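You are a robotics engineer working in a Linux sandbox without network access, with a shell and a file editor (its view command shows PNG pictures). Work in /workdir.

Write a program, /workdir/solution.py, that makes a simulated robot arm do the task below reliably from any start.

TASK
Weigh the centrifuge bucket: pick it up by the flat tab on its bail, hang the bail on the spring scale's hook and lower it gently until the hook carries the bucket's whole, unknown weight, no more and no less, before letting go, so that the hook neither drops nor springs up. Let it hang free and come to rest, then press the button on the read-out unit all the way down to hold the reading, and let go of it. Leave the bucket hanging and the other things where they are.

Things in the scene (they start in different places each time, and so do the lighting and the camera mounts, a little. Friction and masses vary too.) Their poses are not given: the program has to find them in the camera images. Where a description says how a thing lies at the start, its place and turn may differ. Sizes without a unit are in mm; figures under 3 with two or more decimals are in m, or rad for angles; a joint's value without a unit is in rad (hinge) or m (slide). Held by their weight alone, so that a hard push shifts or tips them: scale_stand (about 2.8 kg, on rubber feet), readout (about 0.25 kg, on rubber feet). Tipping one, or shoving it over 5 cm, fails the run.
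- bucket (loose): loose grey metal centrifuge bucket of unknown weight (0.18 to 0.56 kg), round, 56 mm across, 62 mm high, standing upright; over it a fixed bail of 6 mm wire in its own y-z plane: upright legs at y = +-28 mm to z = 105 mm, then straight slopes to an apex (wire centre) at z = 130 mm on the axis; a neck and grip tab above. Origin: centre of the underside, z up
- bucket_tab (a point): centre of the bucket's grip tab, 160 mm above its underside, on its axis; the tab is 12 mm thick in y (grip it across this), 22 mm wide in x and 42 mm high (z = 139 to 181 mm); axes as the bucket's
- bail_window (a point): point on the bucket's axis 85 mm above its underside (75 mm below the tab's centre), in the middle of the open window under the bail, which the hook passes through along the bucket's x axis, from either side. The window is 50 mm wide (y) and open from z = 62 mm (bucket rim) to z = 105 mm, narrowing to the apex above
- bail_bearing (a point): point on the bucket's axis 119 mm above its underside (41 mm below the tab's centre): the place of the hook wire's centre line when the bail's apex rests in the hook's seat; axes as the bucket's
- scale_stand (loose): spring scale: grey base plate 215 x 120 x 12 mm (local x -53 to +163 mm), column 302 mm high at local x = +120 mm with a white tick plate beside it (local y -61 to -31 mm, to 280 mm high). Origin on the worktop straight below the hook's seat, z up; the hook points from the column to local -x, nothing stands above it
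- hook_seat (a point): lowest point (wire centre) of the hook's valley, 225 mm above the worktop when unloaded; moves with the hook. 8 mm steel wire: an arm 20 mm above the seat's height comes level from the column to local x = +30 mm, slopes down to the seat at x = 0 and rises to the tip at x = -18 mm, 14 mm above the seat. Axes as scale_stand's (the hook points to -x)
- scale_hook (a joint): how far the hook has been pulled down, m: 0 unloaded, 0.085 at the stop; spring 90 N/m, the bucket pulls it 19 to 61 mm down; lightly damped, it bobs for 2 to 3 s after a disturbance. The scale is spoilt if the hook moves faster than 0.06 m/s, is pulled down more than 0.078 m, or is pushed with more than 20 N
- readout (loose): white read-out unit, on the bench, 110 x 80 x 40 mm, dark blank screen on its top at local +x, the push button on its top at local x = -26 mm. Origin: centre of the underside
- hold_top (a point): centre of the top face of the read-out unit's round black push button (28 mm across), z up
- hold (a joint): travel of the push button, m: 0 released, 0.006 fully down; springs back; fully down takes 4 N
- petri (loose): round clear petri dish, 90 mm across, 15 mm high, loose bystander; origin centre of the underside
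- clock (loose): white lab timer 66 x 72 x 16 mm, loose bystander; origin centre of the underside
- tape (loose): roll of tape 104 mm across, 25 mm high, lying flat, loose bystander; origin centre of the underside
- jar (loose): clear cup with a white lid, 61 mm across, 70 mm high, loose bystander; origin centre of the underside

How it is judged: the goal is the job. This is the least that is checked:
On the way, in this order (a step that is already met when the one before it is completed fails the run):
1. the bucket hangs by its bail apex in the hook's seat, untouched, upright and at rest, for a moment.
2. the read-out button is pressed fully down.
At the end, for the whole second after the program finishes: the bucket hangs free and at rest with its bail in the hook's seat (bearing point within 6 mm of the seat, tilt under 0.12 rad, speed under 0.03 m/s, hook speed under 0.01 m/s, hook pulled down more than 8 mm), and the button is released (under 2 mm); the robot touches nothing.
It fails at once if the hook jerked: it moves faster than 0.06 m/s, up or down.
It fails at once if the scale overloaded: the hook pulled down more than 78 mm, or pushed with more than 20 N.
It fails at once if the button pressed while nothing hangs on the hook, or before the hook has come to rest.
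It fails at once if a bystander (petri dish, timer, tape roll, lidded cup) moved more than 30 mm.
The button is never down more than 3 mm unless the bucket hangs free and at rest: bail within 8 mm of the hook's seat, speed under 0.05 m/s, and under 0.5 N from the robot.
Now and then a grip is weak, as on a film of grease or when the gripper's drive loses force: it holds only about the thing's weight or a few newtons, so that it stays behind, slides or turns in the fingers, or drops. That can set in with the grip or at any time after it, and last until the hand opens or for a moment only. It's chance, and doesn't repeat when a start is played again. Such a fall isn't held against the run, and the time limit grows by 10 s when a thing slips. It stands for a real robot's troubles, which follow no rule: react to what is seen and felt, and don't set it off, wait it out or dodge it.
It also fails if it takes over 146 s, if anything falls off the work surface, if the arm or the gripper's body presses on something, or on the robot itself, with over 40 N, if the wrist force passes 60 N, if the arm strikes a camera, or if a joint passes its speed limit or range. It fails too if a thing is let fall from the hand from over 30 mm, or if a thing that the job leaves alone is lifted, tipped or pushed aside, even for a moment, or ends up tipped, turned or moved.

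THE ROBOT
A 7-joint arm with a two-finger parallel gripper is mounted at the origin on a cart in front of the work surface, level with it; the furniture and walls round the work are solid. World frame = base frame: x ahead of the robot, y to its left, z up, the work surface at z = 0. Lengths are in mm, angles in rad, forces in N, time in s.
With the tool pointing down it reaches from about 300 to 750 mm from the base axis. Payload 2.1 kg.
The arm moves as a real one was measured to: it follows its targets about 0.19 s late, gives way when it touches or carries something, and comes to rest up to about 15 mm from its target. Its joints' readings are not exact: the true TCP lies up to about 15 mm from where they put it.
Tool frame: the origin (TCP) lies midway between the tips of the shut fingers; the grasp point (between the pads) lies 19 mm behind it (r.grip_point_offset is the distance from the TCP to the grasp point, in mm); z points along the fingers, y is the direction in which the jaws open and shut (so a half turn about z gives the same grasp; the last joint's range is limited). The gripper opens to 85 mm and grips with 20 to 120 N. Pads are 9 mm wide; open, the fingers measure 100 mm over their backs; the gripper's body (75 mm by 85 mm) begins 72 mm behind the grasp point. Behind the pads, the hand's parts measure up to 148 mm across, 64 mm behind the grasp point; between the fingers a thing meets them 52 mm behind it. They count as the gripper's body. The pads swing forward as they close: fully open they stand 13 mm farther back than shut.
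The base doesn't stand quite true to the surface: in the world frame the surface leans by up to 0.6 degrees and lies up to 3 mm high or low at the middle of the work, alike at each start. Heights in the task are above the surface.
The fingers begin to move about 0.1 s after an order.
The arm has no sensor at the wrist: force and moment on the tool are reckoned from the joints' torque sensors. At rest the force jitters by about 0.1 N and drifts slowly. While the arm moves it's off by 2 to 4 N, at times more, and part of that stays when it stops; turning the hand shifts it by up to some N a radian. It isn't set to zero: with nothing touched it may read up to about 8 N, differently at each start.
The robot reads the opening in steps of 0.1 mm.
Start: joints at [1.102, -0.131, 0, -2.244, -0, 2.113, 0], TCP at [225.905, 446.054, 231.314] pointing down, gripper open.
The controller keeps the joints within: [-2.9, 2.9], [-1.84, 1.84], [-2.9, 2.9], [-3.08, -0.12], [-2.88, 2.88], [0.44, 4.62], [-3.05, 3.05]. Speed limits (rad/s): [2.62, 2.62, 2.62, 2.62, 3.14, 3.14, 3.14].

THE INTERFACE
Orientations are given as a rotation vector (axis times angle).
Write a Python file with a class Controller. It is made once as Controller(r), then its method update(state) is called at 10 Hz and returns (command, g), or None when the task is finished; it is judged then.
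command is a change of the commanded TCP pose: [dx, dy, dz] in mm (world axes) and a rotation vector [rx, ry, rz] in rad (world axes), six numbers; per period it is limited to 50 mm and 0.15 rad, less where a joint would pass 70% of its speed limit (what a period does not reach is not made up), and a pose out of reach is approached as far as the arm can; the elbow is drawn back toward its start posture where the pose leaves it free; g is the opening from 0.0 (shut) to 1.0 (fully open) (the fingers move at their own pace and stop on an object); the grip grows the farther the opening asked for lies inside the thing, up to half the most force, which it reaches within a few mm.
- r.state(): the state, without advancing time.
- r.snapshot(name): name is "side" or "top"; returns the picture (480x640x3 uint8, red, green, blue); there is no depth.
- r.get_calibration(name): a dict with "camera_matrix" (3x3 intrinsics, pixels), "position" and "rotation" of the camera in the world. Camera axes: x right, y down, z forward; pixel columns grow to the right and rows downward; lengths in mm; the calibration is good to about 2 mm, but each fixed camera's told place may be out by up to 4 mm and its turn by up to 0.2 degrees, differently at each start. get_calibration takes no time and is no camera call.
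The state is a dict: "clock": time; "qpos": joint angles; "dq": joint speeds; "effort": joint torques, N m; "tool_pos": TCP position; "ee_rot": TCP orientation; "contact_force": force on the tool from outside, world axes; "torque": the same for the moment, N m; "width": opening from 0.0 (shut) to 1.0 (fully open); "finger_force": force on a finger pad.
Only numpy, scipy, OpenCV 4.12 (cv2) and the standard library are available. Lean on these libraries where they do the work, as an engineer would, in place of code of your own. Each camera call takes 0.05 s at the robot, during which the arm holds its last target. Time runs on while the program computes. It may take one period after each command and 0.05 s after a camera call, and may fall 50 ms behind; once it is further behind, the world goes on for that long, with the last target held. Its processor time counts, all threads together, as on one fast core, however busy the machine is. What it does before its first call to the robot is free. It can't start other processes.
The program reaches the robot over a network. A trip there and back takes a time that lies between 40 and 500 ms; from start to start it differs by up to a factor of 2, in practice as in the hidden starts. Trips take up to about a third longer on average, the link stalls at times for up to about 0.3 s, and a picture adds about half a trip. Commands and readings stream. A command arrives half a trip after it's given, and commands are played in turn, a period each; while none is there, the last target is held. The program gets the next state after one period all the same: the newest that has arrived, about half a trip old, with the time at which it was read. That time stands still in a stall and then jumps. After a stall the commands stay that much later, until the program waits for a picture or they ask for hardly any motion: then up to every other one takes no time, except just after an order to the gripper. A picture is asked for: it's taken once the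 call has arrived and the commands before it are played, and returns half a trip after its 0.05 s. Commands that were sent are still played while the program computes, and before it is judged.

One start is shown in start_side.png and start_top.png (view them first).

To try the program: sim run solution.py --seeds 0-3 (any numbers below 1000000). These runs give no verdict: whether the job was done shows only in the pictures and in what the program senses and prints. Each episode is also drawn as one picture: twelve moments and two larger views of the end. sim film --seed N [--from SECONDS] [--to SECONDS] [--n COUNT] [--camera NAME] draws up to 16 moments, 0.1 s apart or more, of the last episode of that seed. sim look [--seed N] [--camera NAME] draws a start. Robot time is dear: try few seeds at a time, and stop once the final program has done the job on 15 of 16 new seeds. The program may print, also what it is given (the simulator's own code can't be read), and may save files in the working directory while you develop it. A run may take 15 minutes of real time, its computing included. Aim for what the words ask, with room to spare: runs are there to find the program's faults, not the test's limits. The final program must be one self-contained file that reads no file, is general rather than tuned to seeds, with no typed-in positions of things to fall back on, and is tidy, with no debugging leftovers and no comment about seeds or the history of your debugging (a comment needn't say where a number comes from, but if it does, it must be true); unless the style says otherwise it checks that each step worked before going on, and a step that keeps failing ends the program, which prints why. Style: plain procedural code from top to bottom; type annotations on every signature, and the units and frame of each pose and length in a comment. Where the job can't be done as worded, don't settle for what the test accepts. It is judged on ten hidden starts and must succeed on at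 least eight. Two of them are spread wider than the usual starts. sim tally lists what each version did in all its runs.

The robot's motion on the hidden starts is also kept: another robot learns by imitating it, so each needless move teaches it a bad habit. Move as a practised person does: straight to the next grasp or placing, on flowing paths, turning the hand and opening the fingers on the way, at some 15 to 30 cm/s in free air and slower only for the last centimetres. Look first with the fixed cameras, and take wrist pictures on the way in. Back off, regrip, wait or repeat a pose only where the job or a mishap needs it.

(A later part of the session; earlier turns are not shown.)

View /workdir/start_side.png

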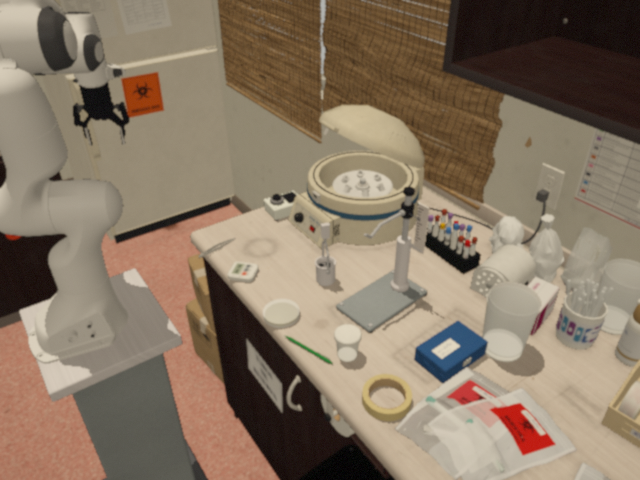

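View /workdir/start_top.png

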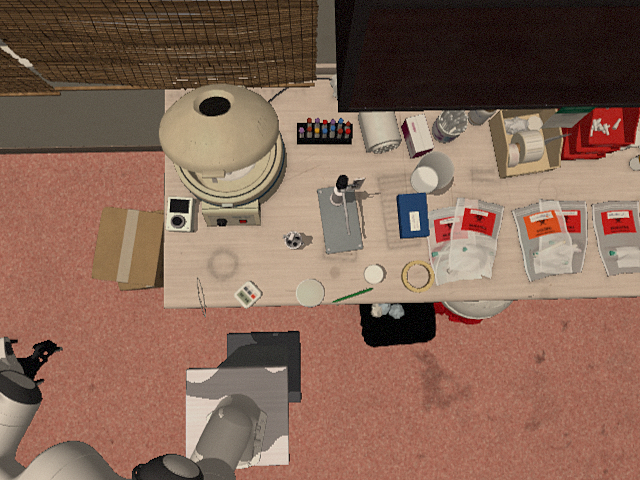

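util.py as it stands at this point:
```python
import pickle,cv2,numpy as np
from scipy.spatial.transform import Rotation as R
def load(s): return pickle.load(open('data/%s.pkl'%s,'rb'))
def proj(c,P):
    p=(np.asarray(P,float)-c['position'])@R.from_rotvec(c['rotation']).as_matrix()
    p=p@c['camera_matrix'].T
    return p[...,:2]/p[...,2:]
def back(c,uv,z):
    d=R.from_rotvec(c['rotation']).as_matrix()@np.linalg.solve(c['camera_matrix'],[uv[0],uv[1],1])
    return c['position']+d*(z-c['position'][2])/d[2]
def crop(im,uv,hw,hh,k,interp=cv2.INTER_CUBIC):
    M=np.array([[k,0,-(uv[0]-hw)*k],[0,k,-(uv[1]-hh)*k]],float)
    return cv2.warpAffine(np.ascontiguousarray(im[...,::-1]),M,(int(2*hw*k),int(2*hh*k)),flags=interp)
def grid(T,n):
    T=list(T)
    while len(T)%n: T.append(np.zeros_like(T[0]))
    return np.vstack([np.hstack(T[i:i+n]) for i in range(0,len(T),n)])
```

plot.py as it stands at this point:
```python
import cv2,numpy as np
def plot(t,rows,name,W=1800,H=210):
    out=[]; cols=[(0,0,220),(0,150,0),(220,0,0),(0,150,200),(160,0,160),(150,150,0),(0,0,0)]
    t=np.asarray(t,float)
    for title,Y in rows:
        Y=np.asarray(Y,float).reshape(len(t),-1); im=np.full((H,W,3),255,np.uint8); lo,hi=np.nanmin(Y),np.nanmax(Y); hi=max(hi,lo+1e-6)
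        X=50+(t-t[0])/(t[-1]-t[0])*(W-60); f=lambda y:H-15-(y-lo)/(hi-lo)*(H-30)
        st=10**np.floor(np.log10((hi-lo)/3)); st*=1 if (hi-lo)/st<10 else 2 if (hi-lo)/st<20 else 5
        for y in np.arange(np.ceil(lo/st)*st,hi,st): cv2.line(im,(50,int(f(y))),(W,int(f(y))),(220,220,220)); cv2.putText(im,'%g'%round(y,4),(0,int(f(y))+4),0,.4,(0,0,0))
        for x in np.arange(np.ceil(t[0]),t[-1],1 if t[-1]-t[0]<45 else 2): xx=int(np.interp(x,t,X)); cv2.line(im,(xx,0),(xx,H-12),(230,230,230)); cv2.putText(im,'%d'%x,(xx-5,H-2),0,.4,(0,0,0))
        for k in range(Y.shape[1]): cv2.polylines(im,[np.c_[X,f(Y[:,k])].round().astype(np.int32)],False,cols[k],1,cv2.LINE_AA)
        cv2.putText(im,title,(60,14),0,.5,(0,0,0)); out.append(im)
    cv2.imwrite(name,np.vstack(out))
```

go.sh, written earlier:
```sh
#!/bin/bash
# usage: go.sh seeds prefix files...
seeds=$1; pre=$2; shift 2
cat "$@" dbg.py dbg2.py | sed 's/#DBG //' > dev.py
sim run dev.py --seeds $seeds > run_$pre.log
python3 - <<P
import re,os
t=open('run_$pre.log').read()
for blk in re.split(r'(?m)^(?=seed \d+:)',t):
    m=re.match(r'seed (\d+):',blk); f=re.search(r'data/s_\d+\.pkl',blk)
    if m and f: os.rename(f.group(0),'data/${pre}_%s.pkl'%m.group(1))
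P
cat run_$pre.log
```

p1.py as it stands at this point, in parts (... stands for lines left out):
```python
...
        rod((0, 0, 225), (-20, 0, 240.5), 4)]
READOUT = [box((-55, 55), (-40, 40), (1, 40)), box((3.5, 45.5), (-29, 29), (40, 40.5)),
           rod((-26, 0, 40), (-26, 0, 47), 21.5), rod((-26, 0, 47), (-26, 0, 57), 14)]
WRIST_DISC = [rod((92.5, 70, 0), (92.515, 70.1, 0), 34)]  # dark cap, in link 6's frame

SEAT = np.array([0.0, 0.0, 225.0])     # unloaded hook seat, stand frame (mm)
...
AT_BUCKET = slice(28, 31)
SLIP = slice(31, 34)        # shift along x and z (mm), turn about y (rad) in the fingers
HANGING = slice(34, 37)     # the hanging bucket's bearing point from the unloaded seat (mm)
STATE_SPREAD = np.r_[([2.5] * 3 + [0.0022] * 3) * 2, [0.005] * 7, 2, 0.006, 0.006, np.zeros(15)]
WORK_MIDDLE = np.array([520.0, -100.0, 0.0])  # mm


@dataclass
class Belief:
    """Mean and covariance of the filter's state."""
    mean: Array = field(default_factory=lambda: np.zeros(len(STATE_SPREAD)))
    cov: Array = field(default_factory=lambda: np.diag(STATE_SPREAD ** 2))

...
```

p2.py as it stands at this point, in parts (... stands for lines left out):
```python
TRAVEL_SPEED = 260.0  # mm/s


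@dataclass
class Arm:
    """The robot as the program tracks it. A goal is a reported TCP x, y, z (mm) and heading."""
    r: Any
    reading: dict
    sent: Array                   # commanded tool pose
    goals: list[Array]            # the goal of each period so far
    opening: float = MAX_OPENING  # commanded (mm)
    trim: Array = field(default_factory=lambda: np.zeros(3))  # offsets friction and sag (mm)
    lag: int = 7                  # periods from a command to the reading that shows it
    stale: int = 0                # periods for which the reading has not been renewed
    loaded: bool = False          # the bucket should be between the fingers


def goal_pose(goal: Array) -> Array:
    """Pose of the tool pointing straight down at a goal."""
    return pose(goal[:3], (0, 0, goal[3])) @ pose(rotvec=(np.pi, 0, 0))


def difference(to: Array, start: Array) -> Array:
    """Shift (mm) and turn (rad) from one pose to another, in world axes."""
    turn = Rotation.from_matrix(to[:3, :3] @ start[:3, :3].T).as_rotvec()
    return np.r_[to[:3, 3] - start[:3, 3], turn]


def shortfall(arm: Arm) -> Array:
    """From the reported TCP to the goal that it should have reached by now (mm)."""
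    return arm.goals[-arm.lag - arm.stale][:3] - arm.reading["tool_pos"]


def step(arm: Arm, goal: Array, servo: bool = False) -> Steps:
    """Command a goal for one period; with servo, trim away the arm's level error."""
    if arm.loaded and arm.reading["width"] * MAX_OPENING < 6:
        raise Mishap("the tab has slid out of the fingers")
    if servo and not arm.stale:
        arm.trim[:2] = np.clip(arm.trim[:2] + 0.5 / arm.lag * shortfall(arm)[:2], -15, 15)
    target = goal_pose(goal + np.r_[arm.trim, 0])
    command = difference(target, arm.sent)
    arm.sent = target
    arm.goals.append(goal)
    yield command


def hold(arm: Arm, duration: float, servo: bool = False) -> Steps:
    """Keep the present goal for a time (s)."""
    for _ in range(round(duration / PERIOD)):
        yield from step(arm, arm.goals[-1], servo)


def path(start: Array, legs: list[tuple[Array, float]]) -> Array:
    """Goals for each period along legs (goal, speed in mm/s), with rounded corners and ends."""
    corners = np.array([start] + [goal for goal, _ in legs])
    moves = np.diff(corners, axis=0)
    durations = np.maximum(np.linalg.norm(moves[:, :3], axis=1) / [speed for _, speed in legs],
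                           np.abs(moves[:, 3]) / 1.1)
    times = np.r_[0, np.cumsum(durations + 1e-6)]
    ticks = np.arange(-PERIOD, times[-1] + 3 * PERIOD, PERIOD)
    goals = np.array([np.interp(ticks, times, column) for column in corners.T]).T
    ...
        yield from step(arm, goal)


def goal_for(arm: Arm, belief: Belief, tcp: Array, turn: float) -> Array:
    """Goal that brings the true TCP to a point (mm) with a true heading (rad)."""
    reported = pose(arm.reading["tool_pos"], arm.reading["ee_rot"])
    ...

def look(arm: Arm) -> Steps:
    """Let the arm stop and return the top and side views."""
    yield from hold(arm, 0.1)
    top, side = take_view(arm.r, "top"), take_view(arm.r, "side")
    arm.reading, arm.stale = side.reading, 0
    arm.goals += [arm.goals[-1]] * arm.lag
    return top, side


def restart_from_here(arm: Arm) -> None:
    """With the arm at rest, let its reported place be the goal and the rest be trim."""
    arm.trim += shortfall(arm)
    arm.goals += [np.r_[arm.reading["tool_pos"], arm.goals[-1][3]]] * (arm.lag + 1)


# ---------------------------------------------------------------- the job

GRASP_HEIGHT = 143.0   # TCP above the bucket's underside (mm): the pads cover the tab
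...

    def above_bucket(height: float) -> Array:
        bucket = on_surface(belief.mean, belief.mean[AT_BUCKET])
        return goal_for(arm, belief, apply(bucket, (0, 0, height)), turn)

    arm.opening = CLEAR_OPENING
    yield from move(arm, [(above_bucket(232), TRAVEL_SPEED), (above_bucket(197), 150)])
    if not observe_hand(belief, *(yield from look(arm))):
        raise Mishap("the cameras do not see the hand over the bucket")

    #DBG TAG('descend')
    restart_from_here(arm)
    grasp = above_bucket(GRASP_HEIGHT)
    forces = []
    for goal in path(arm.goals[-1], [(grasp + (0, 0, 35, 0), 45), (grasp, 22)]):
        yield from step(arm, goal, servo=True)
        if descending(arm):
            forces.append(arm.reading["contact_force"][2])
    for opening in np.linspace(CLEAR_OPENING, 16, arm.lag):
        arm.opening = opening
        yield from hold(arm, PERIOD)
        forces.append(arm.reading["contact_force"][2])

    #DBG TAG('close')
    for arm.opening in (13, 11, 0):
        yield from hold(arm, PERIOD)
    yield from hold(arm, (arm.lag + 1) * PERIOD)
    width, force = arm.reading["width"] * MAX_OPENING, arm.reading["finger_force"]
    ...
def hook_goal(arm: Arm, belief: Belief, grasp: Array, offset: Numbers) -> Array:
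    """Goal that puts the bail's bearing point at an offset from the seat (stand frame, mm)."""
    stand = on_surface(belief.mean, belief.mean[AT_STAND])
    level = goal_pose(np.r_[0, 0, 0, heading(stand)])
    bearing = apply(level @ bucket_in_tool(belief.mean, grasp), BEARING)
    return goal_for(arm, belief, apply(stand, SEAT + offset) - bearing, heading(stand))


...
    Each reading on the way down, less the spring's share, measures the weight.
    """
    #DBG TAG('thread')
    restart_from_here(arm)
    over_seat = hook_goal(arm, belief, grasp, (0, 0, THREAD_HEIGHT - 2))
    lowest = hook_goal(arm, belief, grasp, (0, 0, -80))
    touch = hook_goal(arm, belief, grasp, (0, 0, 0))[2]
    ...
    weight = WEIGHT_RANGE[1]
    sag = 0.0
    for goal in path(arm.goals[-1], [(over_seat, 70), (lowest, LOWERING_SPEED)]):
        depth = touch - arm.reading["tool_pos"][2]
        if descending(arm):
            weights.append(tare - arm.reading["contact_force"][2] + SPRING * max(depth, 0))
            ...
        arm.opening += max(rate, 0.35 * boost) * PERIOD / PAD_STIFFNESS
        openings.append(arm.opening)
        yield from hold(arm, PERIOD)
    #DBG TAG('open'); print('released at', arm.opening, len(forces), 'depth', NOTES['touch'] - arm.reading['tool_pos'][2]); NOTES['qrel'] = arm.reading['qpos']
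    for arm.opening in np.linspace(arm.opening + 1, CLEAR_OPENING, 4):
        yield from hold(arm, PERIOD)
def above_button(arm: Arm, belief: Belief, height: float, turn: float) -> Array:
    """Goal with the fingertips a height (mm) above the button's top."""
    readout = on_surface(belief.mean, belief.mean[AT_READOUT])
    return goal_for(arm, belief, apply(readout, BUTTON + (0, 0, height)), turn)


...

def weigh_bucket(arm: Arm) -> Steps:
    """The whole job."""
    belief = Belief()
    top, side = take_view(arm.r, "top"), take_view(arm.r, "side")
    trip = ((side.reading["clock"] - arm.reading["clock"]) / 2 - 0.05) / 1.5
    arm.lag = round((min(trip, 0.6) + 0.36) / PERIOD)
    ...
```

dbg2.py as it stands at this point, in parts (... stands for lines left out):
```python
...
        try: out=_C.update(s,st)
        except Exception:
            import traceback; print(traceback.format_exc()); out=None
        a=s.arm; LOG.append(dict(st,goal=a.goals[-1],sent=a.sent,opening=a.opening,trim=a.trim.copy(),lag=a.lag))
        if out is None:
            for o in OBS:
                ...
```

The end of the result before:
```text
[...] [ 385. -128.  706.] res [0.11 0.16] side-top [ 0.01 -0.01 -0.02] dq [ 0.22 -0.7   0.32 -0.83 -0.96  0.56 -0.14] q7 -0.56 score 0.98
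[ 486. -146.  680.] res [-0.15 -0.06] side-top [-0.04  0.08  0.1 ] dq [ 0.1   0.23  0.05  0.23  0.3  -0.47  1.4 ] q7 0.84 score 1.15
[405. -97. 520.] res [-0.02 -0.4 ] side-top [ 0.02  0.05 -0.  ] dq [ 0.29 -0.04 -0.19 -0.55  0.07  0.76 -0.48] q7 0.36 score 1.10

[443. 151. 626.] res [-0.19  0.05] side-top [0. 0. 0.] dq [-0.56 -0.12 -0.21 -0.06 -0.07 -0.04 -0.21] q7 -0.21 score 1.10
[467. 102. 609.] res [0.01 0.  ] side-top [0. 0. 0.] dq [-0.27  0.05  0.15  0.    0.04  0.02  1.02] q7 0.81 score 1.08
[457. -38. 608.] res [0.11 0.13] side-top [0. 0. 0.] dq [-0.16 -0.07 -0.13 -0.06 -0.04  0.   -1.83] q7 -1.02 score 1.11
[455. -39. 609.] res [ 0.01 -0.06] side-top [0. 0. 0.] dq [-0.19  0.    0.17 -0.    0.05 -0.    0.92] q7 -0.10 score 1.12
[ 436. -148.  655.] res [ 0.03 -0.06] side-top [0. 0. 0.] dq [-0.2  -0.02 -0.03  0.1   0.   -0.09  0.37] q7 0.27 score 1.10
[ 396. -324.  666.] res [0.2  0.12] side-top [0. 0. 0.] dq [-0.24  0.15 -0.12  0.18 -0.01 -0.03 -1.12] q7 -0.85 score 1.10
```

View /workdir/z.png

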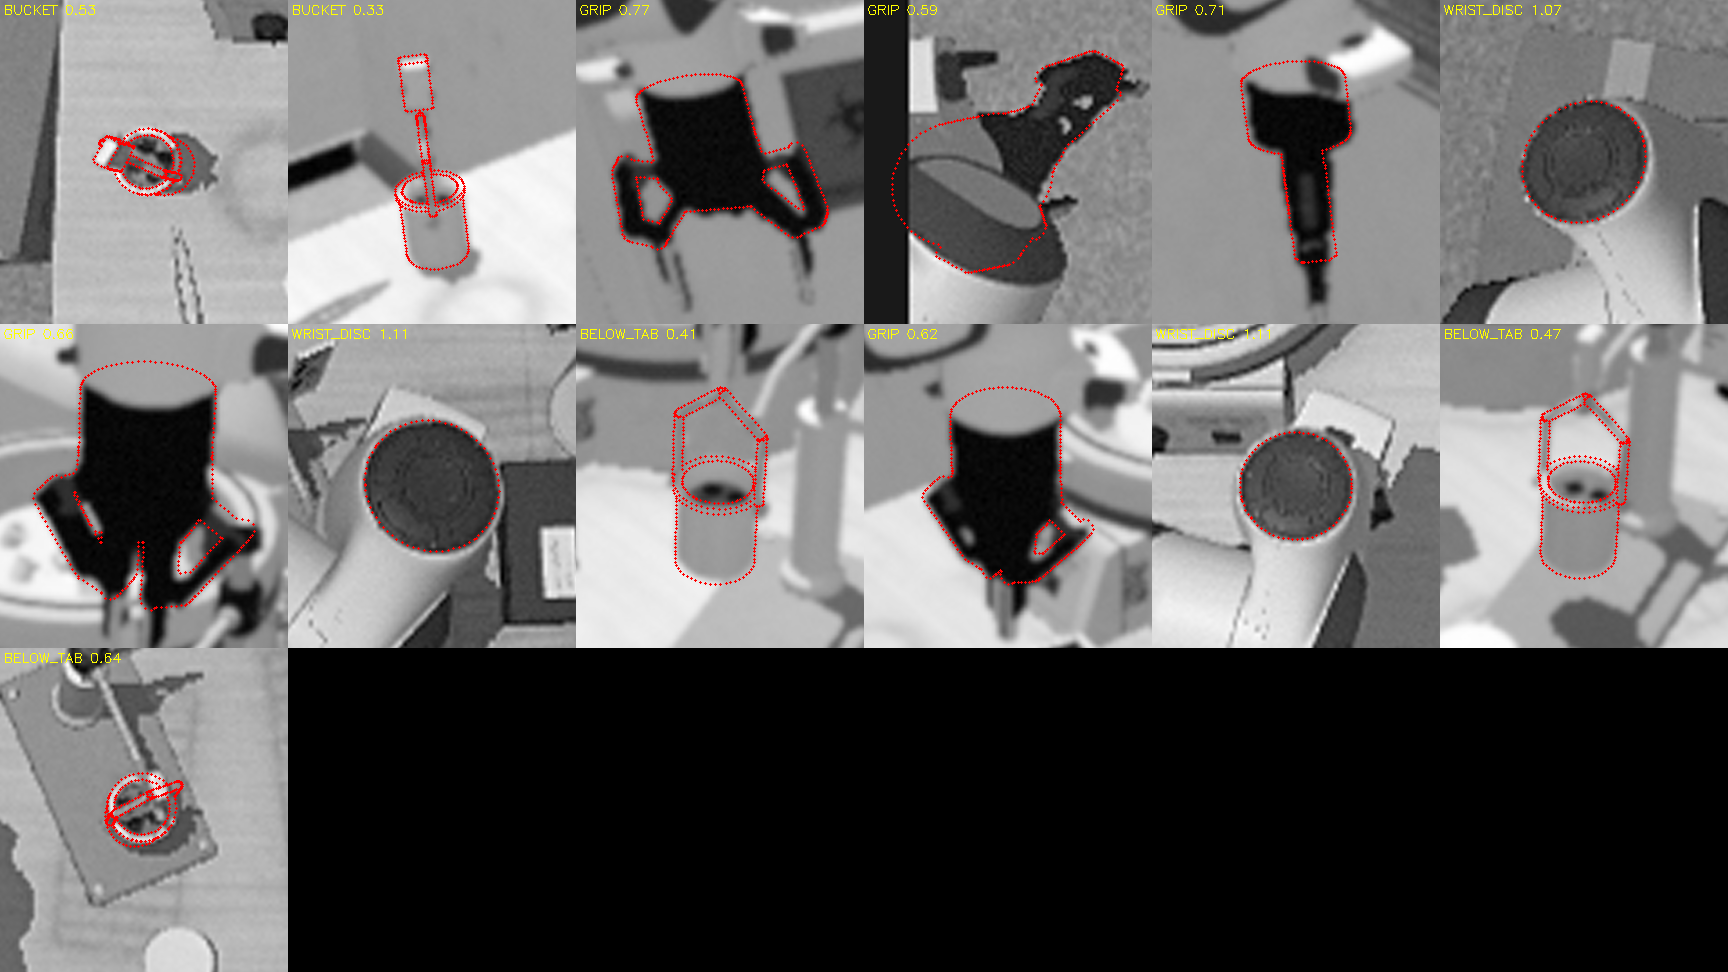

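```bash
cd /workdir; cat > wt.py <<'E'
import sys,glob
from util import *; from plot import plot
np.set_printoptions(suppress=True,linewidth=220,precision=2)
rows=[]
for f in [f for p in sys.argv[1:] for f in sorted(glob.glob('data/%s_*.pkl'%p))]:
    d=pickle.load(open(f,'rb')); L=d['log']; N=d['notes']; T={n:k for k,n in d['tags']}
    if 'end' not in N: continue
    A=lambda k:np.array([l[k] for l in L]); F=np.c_[A('contact_force'),A('torque')]; z=A('tool_pos')[:,2]; lag=L[-1]['lag']; Rm=R.from_rotvec(A('ee_rot'))
    W=-N['end'][36]*.09; dep=N['touch']-z
    seg=dict(appr=slice(0,T['descend']),pick=slice(T['descend']+lag+4,T['close']),carry=slice(T['carry']+lag+3,T['thread']),low=slice(T['thread']+lag+12,T['ease']+lag),rel=slice(T['open'],T['to button']+lag-2),btn=slice(T['press']+lag+1,T['press']+lag+7))
    Fz=F[:,2]; e=Fz+W-.09*dep.clip(0); lo=np.arange(len(L))[seg['low']]
    print(f[5:-4],'W %.2f'%W,'start %.2f'%Fz[0],'pick %.2f'%Fz[seg['pick']].mean(),'free %.2f contact %.2f'%(e[lo[dep[lo]<0]].mean(),e[lo[dep[lo]>0]].mean()),'rest %.2f after %.2f btn %.2f'%(e[T['ease']+lag+3:T['ease']+lag+10].mean(),Fz[seg['rel']].mean(),Fz[seg['btn']].mean()),end=' ')
    Ft=np.c_[Rm.inv().apply(F[:,:3]),Rm.inv().apply(F[:,3:])]
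    out=[]
    for k in ('appr','pick','low'):
        dF=np.diff(Ft[seg[k]],axis=0); X=np.zeros((len(dF),3,3)); 
        X[:,0,1]=dF[:,2];X[:,0,2]=-dF[:,1];X[:,1,0]=-dF[:,2];X[:,1,2]=dF[:,0];X[:,2,0]=dF[:,1];X[:,2,1]=-dF[:,0]
        r=np.linalg.lstsq(X.reshape(-1,3),dF[:,3:].ravel(),rcond=None)[0]; out.append((r*1000).round())
    print(*out)
    if len(rows)<6:
        nz=(Ft[:,3]+r[2]*Ft[:,1])/r[1] if abs(r[1])>abs(r[0]) else (r[2]*Ft[:,0]-Ft[:,4])/r[0]
        rows.append((f,np.pad(np.c_[Fz,Fz+nz-np.median(nz)].clip(-8,8)[:330],((0,max(0,330-len(L))),(0,0)))))
plot(np.arange(330)/10,rows,'p.png',H=300)
E
python3 wt.py a
```

View /workdir/p.png

```text
a_0 W 3.58 start -1.54 pick -0.75 free -0.74 contact 0.40 rest -0.04 after -1.44 btn -0.68 [  7. -47. 166.] [  6. -40. 162.] [ 14. -48. 173.]
a_1 W 3.87 start -0.43 pick 1.44 free 1.53 contact 1.43 rest 1.28 after -0.24 btn 0.76 [75. 20. 28.] [74. 24. 28.] [75. 23. 29.]
a_2 W 3.72 start -1.66 pick -0.55 free -0.06 contact 0.30 rest -0.37 after -1.27 btn -0.51 [ -5.  71. -34.] [ -8.  78. -40.] [ -5.  72. -33.]
a_3 W 3.74 start 1.73 pick 1.20 free 2.11 contact 2.26 rest 1.69 after -0.18 btn 0.88 [38. 11. 62.] [33. 13. 74.] [41.  1. 63.]
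```

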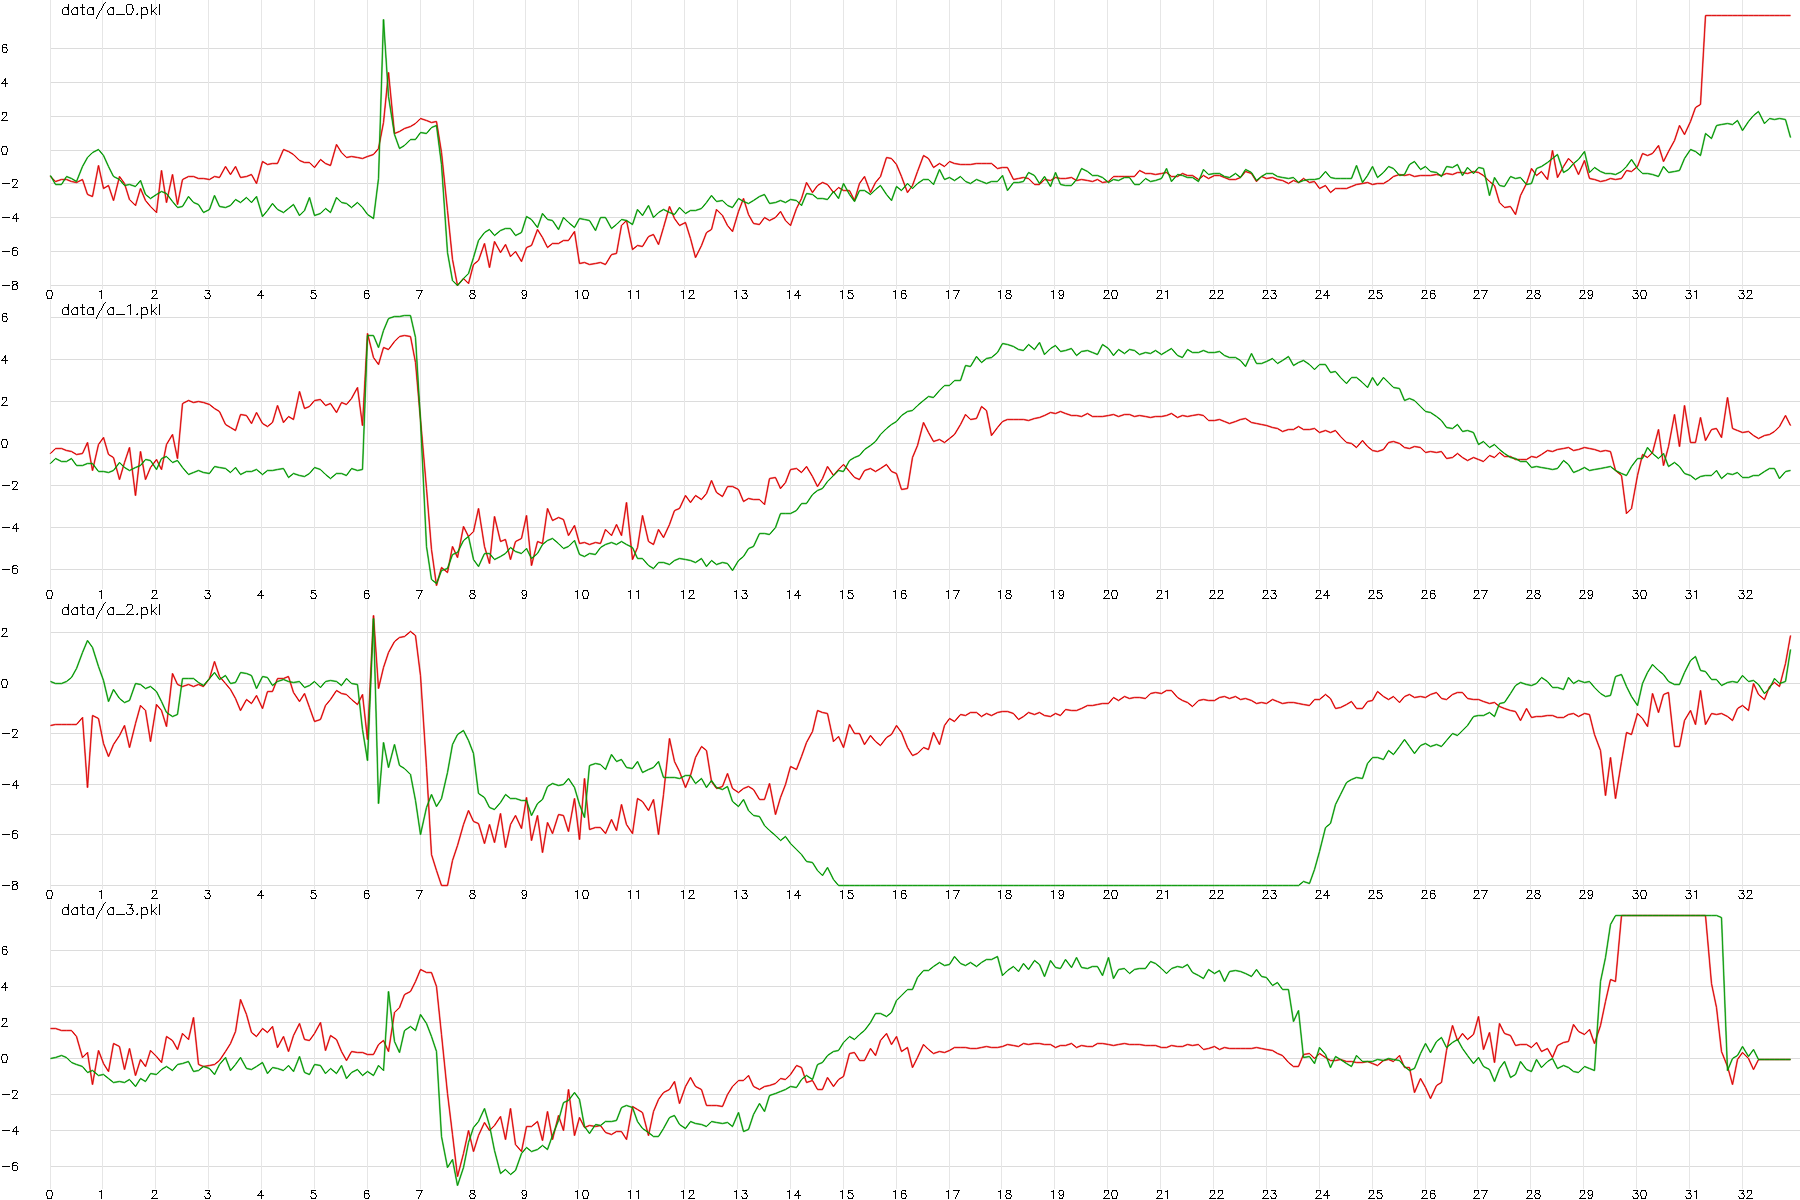

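```bash
cd /workdir; python3 - <<'E'
s=open('p1.py').read()
s=s.replace('''STATE_SPREAD = np.r_[([2.5] * 3 + [0.0022] * 3) * 2, [0.005] * 7, 2, 0.006, 0.006, np.zeros(15)]
''','''
# The joint errors and the surface start from values calibrated with the two cameras.
STATE_START = np.r_[np.zeros(12), -0.001, 0.003, 0.006, -0.003, 0.022, -0.012, 0.04,
                    -1.5, -0.009, 0.005, np.zeros(15)]
STATE_SPREAD = np.r_[([2.5] * 3 + [0.0022] * 3) * 2, [0.002] * 7, 1.2, 0.002, 0.002, np.zeros(15)]
''').replace("field(default_factory=lambda: np.zeros(len(STATE_SPREAD)))","field(default_factory=STATE_START.copy)")
s=s.replace("(92.5, 70, 0), (92.515, 70.1, 0), 34)","(88, 72.7, 0.5), (88.015, 72.8, 0.5), 34)")
open('p1.py','w').write(s)

s=open('p2.py').read()
a=s.index('@dataclass'); b=s.index('def hold(')
s=s[:a]+'''@dataclass
class Arm:
    """The robot as the program tracks it. A goal is a true TCP x, y, z (mm) and heading (rad)."""
    r: Any
    reading: dict
    sent: Array                   # commanded tool pose
    goals: list[Array]            # the goal of each period so far
    belief: Belief = field(default_factory=Belief)
    opening: float = MAX_OPENING  # commanded (mm)
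    misread: Array = field(default_factory=lambda: np.zeros(6))  # reported less true (mm, rad)
    trim: Array = field(default_factory=lambda: np.zeros(3))     # offsets friction and sag (mm)
    lag: int = 7                  # periods from a command to the reading that shows it
    stale: int = 0                # periods for which the reading has not been renewed
    loaded: bool = False          # the bucket should be between the fingers


def goal_pose(goal: Array) -> Array:
    """Pose of the tool pointing straight down at a goal."""
    return pose(goal[:3], (0, 0, goal[3])) @ pose(rotvec=(np.pi, 0, 0))


def difference(to: Array, start: Array) -> Array:
    """Shift (mm) and turn (rad) from one pose to another, in world axes."""
    turn = Rotation.from_matrix(to[:3, :3] @ start[:3, :3].T).as_rotvec()
    return np.r_[to[:3, 3] - start[:3, 3], turn]


def true_tool(arm: Arm) -> Array:
    """True tool pose at the newest reading."""
    return tool_pose(arm.belief.mean, arm.reading["qpos"])


def shortfall(arm: Arm) -> Array:
    """From the true TCP to the goal that it should have reached by now (mm)."""
    return arm.goals[-arm.lag - arm.stale][:3] - true_tool(arm)[:3, 3]


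def step(arm: Arm, goal: Array, servo: bool = False) -> Steps:
    """Command a goal for one period; with servo, trim away the arm's level error."""
    if arm.loaded and arm.reading["width"] * MAX_OPENING < 6:
        raise Mishap("the tab has slid out of the fingers")
    if servo and not arm.stale:
        arm.trim[:2] = np.clip(arm.trim[:2] + 0.55 / arm.lag * shortfall(arm)[:2], -15, 15)
    reported = pose(arm.reading["tool_pos"], arm.reading["ee_rot"])
    arm.misread += 0.4 * (difference(reported, true_tool(arm)) - arm.misread)
    square_to_surface = np.r_[arm.belief.mean[SURFACE][1:], 0]
    target = goal_pose(goal)
    target[:3, 3] += arm.trim + arm.misread[:3]
    target[:3, :3] = pose(rotvec=arm.misread[3:] + square_to_surface)[:3, :3] @ target[:3, :3]
    command = difference(target, arm.sent)
    arm.sent = target
    arm.goals.append(goal)
    yield command


'''+s[b:]
a=s.index('def goal_for('); b=s.index('def look(')
s=s[:a]+s[b:]
a=s.index('def restart_from_here('); b=s.index('# ---------------------------------------------------------------- the job')
s=s[:a]+s[b:]
s=s.replace("yield from hold(arm, 0.1)\n    top","yield from hold(arm, 0.4)\n    top")
s=s.replace("    restart_from_here(arm)\n","")
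s=s.replace("goal_for(arm, belief, apply(bucket, (0, 0, height)), turn)","np.r_[apply(bucket, (0, 0, height)), turn]")
s=s.replace("goal_for(arm, belief, apply(stand, SEAT + offset) - bearing, heading(stand))","np.r_[apply(stand, SEAT + offset) - bearing, heading(stand)]")
s=s.replace("goal_for(arm, belief, apply(readout, BUTTON + (0, 0, height)), turn)","np.r_[apply(readout, BUTTON + (0, 0, height)), turn]")
s=s.replace("level = goal_pose(np.r_[0, 0, 0, heading(stand)])\n","level = pose(rotvec=np.r_[belief.mean[SURFACE][1:], 0]) @ goal_pose(np.r_[0, 0, 0, heading(stand)])\n")
s=s.replace("    belief = Belief()\n","    belief = arm.belief\n")
s=s.replace('''touch - arm.reading["tool_pos"][2]''','touch - true_tool(arm)[2, 3]').replace("NOTES['touch'] - arm.reading['tool_pos'][2]","NOTES['touch'] - true_tool(arm)[2, 3]")
s=s.replace("hook_goal(arm, belief, grasp, (0, 0, THREAD_HEIGHT - 2))","hook_goal(arm, belief, grasp, (0, 0, THREAD_HEIGHT + 7))")
s=s.replace("    arm.opening = CLEAR_OPENING\n    yield from move","    arm.opening = CLEAR_OPENING\n    yield from move")
s=s.replace("        yield from step(arm, goal, servo=True)\n        if desc","        yield from step(arm, goal, servo=len(forces) > 0)\n        if desc")
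s=s.replace("        yield from hold(arm, PERIOD)\n        forces","        yield from hold(arm, PERIOD, servo=True)\n        forces")
open('p2.py','w').write(s)
s=open('dbg2.py').read()
s=s.replace("goal=a.goals[-1],","goal=a.goals[-1],rep=st['tool_pos'],tool_pos=tool_pose(a.belief.mean,st['qpos'])[:3,3],rrot=st['ee_rot'],ee_rot=Rotation.from_matrix(tool_pose(a.belief.mean,st['qpos'])[:3,:3]).as_rotvec(),")
open('dbg2.py','w').write(s)
E
./go.sh 6-9 b p1.py p2.py | grep -v -e fixture -e READOUT -e PLATE -e COLUMN;  python3 wt.py b
cat > pl2.py <<'E'
import sys,glob
from util import *; from plot import plot
ims=[]
for f in sys.argv[1:]:
    d=load(f); L=d['log']; T={n:k for k,n in d['tags']}; lag=L[-1]['lag']
    A=lambda k:np.array([l[k] for l in L]); G=A('goal'); Gd=np.vstack([G[:1]]*lag+[G[:-lag]]); e=A('tool_pos')-Gd[:,:3]; yaw=np.arctan2(G[:,1],G[:,0]); Z=R.from_euler('z',-yaw)
    s=slice(T['descend']-3,T.get('to button',len(L)-8)+8); t=np.arange(len(L))/10
    r=(R.from_rotvec(A('ee_rot'))*(R.from_euler('z',Gd[:,3])*R.from_euler('x',np.pi)).inv()).as_rotvec()-[-.009,.005,0]
    plot(t[s],[(f+' err rad,tan,z; depth/10; '+str([(n,k/10) for k,n in d['tags']]),np.c_[Z.apply(e).clip(-9,9),((d['notes'].get('touch',0)-A('tool_pos')[:,2])/10).clip(-4,9)][s]),('trim rad,tan; roll,pitch x300; finger force',np.c_[Z.apply(A('trim'))[:,:2],(Z.apply(r)[:,:2]*300).clip(-8,8),A('finger_force').clip(0,8)][s])],'p.png',H=220); ims.append(cv2.imread('p.png'))
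cv2.imwrite('p.png',np.vstack(ims))
E
python3 pl2.py b_6 b_7 b_8 b_9
```

View /workdir/p.png

```text
seed 6: ran (43.03 s, 1.08 s of it while the program computed)
  peaks (forces smoothed over 0.04 s; joint_speed as a share of its limit): {'wrist_N': 15.15, 'joint_speed': 0.46}
  printed:
    trip 0.3389 7
    bucket 0.47 [ 516.35 -112.49    2.16] [0.39 0.32 0.3  0.2  0.22 0.3  0.25 0.18]
       obs BUCKET     top  score 0.47 shift [-0.06  0.38] sd [1.47 1.47]
       obs BUCKET     side score 0.47 shift [ 0.31 -0.25] sd [0.41 0.28]
       obs GRIP       side score 0.90 shift [ 1.13 -0.68] sd [1.   0.85]
       obs GRIP       top  score 0.76 shift [ 0.5  -0.13] sd [0.85 0.68]
    [0.0] approach
       obs GRIP       side score 0.79 shift [-0.56 -0.69] sd [0.47 0.45]
       obs WRIST_DISC top  score 1.06 shift [-0.25 -0.25] sd [0.67 0.6 ]
    [6.9] descend
    [10.1] close
    grip 10.271662763466043 58.947416766422975 short [-1.27 -0.37 -1.22] tare 1.7208791096250142 23
    [11.2] carry
       obs GRIP       side score 0.83 shift [0.5  0.62] sd [0.36 0.43]
       obs WRIST_DISC top  score 1.06 shift [-0.12 -0.31] sd [0.41 0.39]
       obs BELOW_TAB  side score 0.57 shift [-0.25 -0.38] sd [0.33 0.59]
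    in tool [ -0.14   0.   143.  ] slip [-0.12 -0.23 -0.  ]
    [15.5] thread
    weight 1.8861050330084703 36 sag 1.17809299559973
    [20.9] ease
    [30.8] open
    released at 21.593441548045753 90 depth 19.304628353241412
    [31.2] to button
       obs GRIP       side score 0.84 shift [ 0.56 -0.31] sd [0.18 0.18]
       obs WRIST_DISC top  score 1.04 shift [0.37 0.12] sd [0.22 0.19]
       obs BELOW_TAB  side score 0.52 shift [-0.88 -5.56] sd [0.96 3.38]
       obs BELOW_TAB  top  score 0.53 shift [ 1.06 -0.19] sd [0.6  0.47]
    hanging [ -1.76   1.05 -22.74] bearing at release [ 2.27 -2.7   3.57]
    [36.8] press
    press 15.818009430555918 [  0.     8.59 -16.17]
    data/s_1799216529305671310.pkl
seed 7: ran (40.25 s, 1.08 s of it while the program computed)
  peaks (forces smoothed over 0.04 s; joint_speed as a share of its limit): {'wrist_N': 11.51, 'joint_speed': 0.38}
  printed:
    trip 0.24443333333333336 6
    bucket 0.66 [470.84 -31.99   4.43] [0.6  0.38 0.33 0.28 0.28 0.26 0.26 0.21]
       obs BUCKET     top  score 0.64 shift [0.56 0.25] sd [1.54 1.52]
       obs BUCKET     side score 0.68 shift [-0.06 -0.5 ] sd [0.45 0.34]
       obs GRIP       side score 0.85 shift [0.56 0.37] sd [1.03 0.88]
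       obs GRIP       top  score 0.68 shift [-0.56  0.37] sd [0.94 0.77]
    [0.0] approach
       obs GRIP       side score 0.85 shift [0.12 0.37] sd [0.43 0.38]
       obs WRIST_DISC top  score 1.11 shift [-0.44  0.31] sd [0.71 0.58]
    [5.9] descend
    [9.0] close
    grip 10.152224824355972 58.47872721525164 short [-1.25 -0.41 -1.8 ] tare 1.7540753000028015 23
    [10.0] carry
       obs GRIP       side score 0.72 shift [ 0.  -0.5] sd [0.33 0.43]
       obs WRIST_DISC top  score 1.09 shift [-0.19  0.5 ] sd [0.45 0.4 ]
       obs BELOW_TAB  side score 0.47 shift [ 0.88 -0.56] sd [0.51 0.37]
    in tool [  2.89   0.   144.95] slip [ 0.53 -0.44  0.  ]
    [14.2] thread
    weight 3.708926618723526 53 sag 0.5592485390693327
    [21.2] ease
    [29.9] open
    released at 16.428774279971172 79 depth 39.239890274325404
    [30.3] to button
       obs GRIP       side score 0.74 shift [-0.56  0.31] sd [0.19 0.19]
       obs WRIST_DISC top  score 1.09 shift [ 0.62 -0.19] sd [0.17 0.17]
       obs BELOW_TAB  side score 0.50 shift [ 0.06 -0.81] sd [0.91 3.34]
       obs BELOW_TAB  top  score 0.60 shift [0.38 0.25] sd [0.6  0.45]
    hanging [ -0.79  -0.59 -36.86] bearing at release [ 1.89 -0.16 -2.5 ]
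    [34.3] press
    press 10.540415887896385 [ -1.81   1.79 -15.32]
    data/s_1799216528982139289.pkl
seed 8: ran (42.21 s, 1.08 s of it while the program computed)
  peaks (forces smoothed over 0.04 s; joint_speed as a share of its limit): {'wrist_N': 14.84, 'joint_speed': 0.2}
  printed:
    trip 0.24166666666666667 6
    bucket 0.52 [533.18  -6.98   3.91] [0.43 0.37 0.29 0.3  0.21 0.25 0.26 0.28]
       obs BUCKET     top  score 0.60 shift [-1.    0.19] sd [1.5  1.48]
       obs BUCKET     side score 0.49 shift [0.44 0.  ] sd [0.41 0.28]
       obs GRIP       side score 0.85 shift [ 0.56 -0.19] sd [1.02 0.86]
       obs GRIP       top  score 0.69 shift [ 0.43 -0.25] sd [0.86 0.65]
    [0.0] approach
       obs GRIP       side score 0.84 shift [0.63 0.44] sd [0.39 0.41]
       obs WRIST_DISC top  score 1.12 shift [ 0.06 -0.19] sd [0.68 0.52]
    [6.2] descend
    [9.2] close
    grip 10.271662763466043 59.16549533707439 short [-0.81 -0.76 -1.24] tare 2.988573219730374 23
    [10.3] carry
       obs GRIP       side score 0.69 shift [0.13 0.5 ] sd [0.47 0.47]
       obs WRIST_DISC top  score 1.10 shift [ 0.07 -0.25] sd [0.48 0.48]
       obs BELOW_TAB  side score 0.63 shift [ 0.82 -0.88] sd [0.54 0.46]
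    in tool [  3.42   0.   143.25] slip [ 0.66 -0.53  0.  ]
    [14.4] thread
    weight 4.613861933282504 61 sag 1.1607450619966575
    [22.2] ease
    [30.6] open
    released at 15.846038820627562 76 depth 48.59889223127692
    [31.0] to button
       obs GRIP       side score 0.81 shift [ 0.13 -0.25] sd [0.18 0.18]
       obs WRIST_DISC top  score 1.06 shift [ 0.94 -0.06] sd [0.22 0.19]
       obs BELOW_TAB  side score 0.47 shift [-0.12  3.06] sd [0.98 3.49]
       obs BELOW_TAB  top  score 0.49 shift [0.37 0.13] sd [0.66 0.45]
    hanging [ -0.84  -0.76 -47.73] bearing at release [ 6.57 -0.65 -0.83]
    [36.2] press
    press 14.200660141597222 [ -1.56  10.61 -15.51]
    data/s_1799216534991506807.pkl
seed 9: ran (41.27 s, 1.1 s of it while the program computed)
  peaks (forces smoothed over 0.04 s; joint_speed as a share of its limit): {'wrist_N': 14.51, 'joint_speed': 0.29}
  printed:
    trip 0.36389999999999995 7
    bucket 0.56 [531.01  -1.99   1.83] [0.51 0.37 0.35 0.32 0.24 0.2  0.21 0.27]
       obs BUCKET     top  score 0.59 shift [2.06 0.75] sd [1.48 1.47]
       obs BUCKET     side score 0.54 shift [-0.5 -1. ] sd [0.4  0.27]
       obs GRIP       side score 0.82 shift [ 1.13 -0.75] sd [0.99 0.84]
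       obs GRIP       top  score 0.68 shift [-1.68 -1.13] sd [0.83 0.65]
    [0.0] approach
       obs GRIP       side score 0.77 shift [-0.06  0.31] sd [0.39 0.39]
       obs WRIST_DISC top  score 1.14 shift [-1.5  -0.81] sd [0.67 0.53]
    [6.8] descend
    [10.0] close
    grip 10.152224824355972 59.58040138219076 short [-1.99 -0.99 -1.22] tare 0.2935623254388884 23
    [11.1] carry
       obs GRIP       side score 0.66 shift [-0.12  1.  ] sd [0.42 0.44]
       obs WRIST_DISC top  score 1.11 shift [-0.25  0.18] sd [0.45 0.45]
       obs BELOW_TAB  side score 0.54 shift [ 1.38 -0.37] sd [0.58 0.41]
    in tool [  2.93   0.   143.84] slip [ 0.59 -0.18  0.  ]
    [15.8] thread
    weight 4.060996156312663 54 sag 1.5434372789940924
    [23.0] ease
    [29.1] open
    released at 13.554034283468596 52 depth 43.01009750073911
    [29.5] to button
       obs GRIP       side score 0.79 shift [-0.12 -0.44] sd [0.16 0.17]
       obs WRIST_DISC top  score 1.06 shift [ 0.69 -0.56] sd [0.21 0.19]
       obs BELOW_TAB  side score 0.50 shift [0.25 4.5 ] sd [0.94 3.44]
       obs BELOW_TAB  top  score 0.49 shift [-0.56  0.18] sd [0.62 0.44]
    hanging [  0.57  -0.14 -53.48] bearing at release [ 3.36 -1.12 10.45]
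    [35.0] press
    press 15.074482516297984 [ -4.77   5.36 -14.54]
    data/s_1799216532291799686.pkl
seed 6 drawn, picture: /workdir/pics/film_33_6.png
seed 7 drawn, picture: /workdir/pics/film_33_7.png
seed 8 drawn, picture: /workdir/pics/film_33_8.png
seed 9 drawn, picture: /workdir/pics/film_33_9.png
4 run
b_6 W 2.05 start 0.06 pick 1.71 free 1.54 contact 2.37 rest 2.44 after 1.34 btn 1.38 [-106.  134.  146.] [-111.  145.  135.] [-110.  133.  144.]
b_7 W 3.32 start -0.08 pick 1.78 free 0.97 contact 1.72 rest 1.34 after -0.56 btn 1.59 [ 47. -46. 107.] [ 52. -42. 115.] [ 45. -42. 108.]
b_8 W 4.30 start 1.56 pick 3.06 free 2.55 contact 2.77 rest 3.50 after 2.77 btn 2.46 [-59. -45.  13.] [-71. -47.  -1.] [-70. -51.   1.]
b_9 W 4.81 start 0.33 pick 0.32 free 1.41 contact 0.83 rest 0.55 after -1.10 btn -0.13 [-75. -64. -32.] [-76. -64. -32.] [-75. -64. -32.]
```

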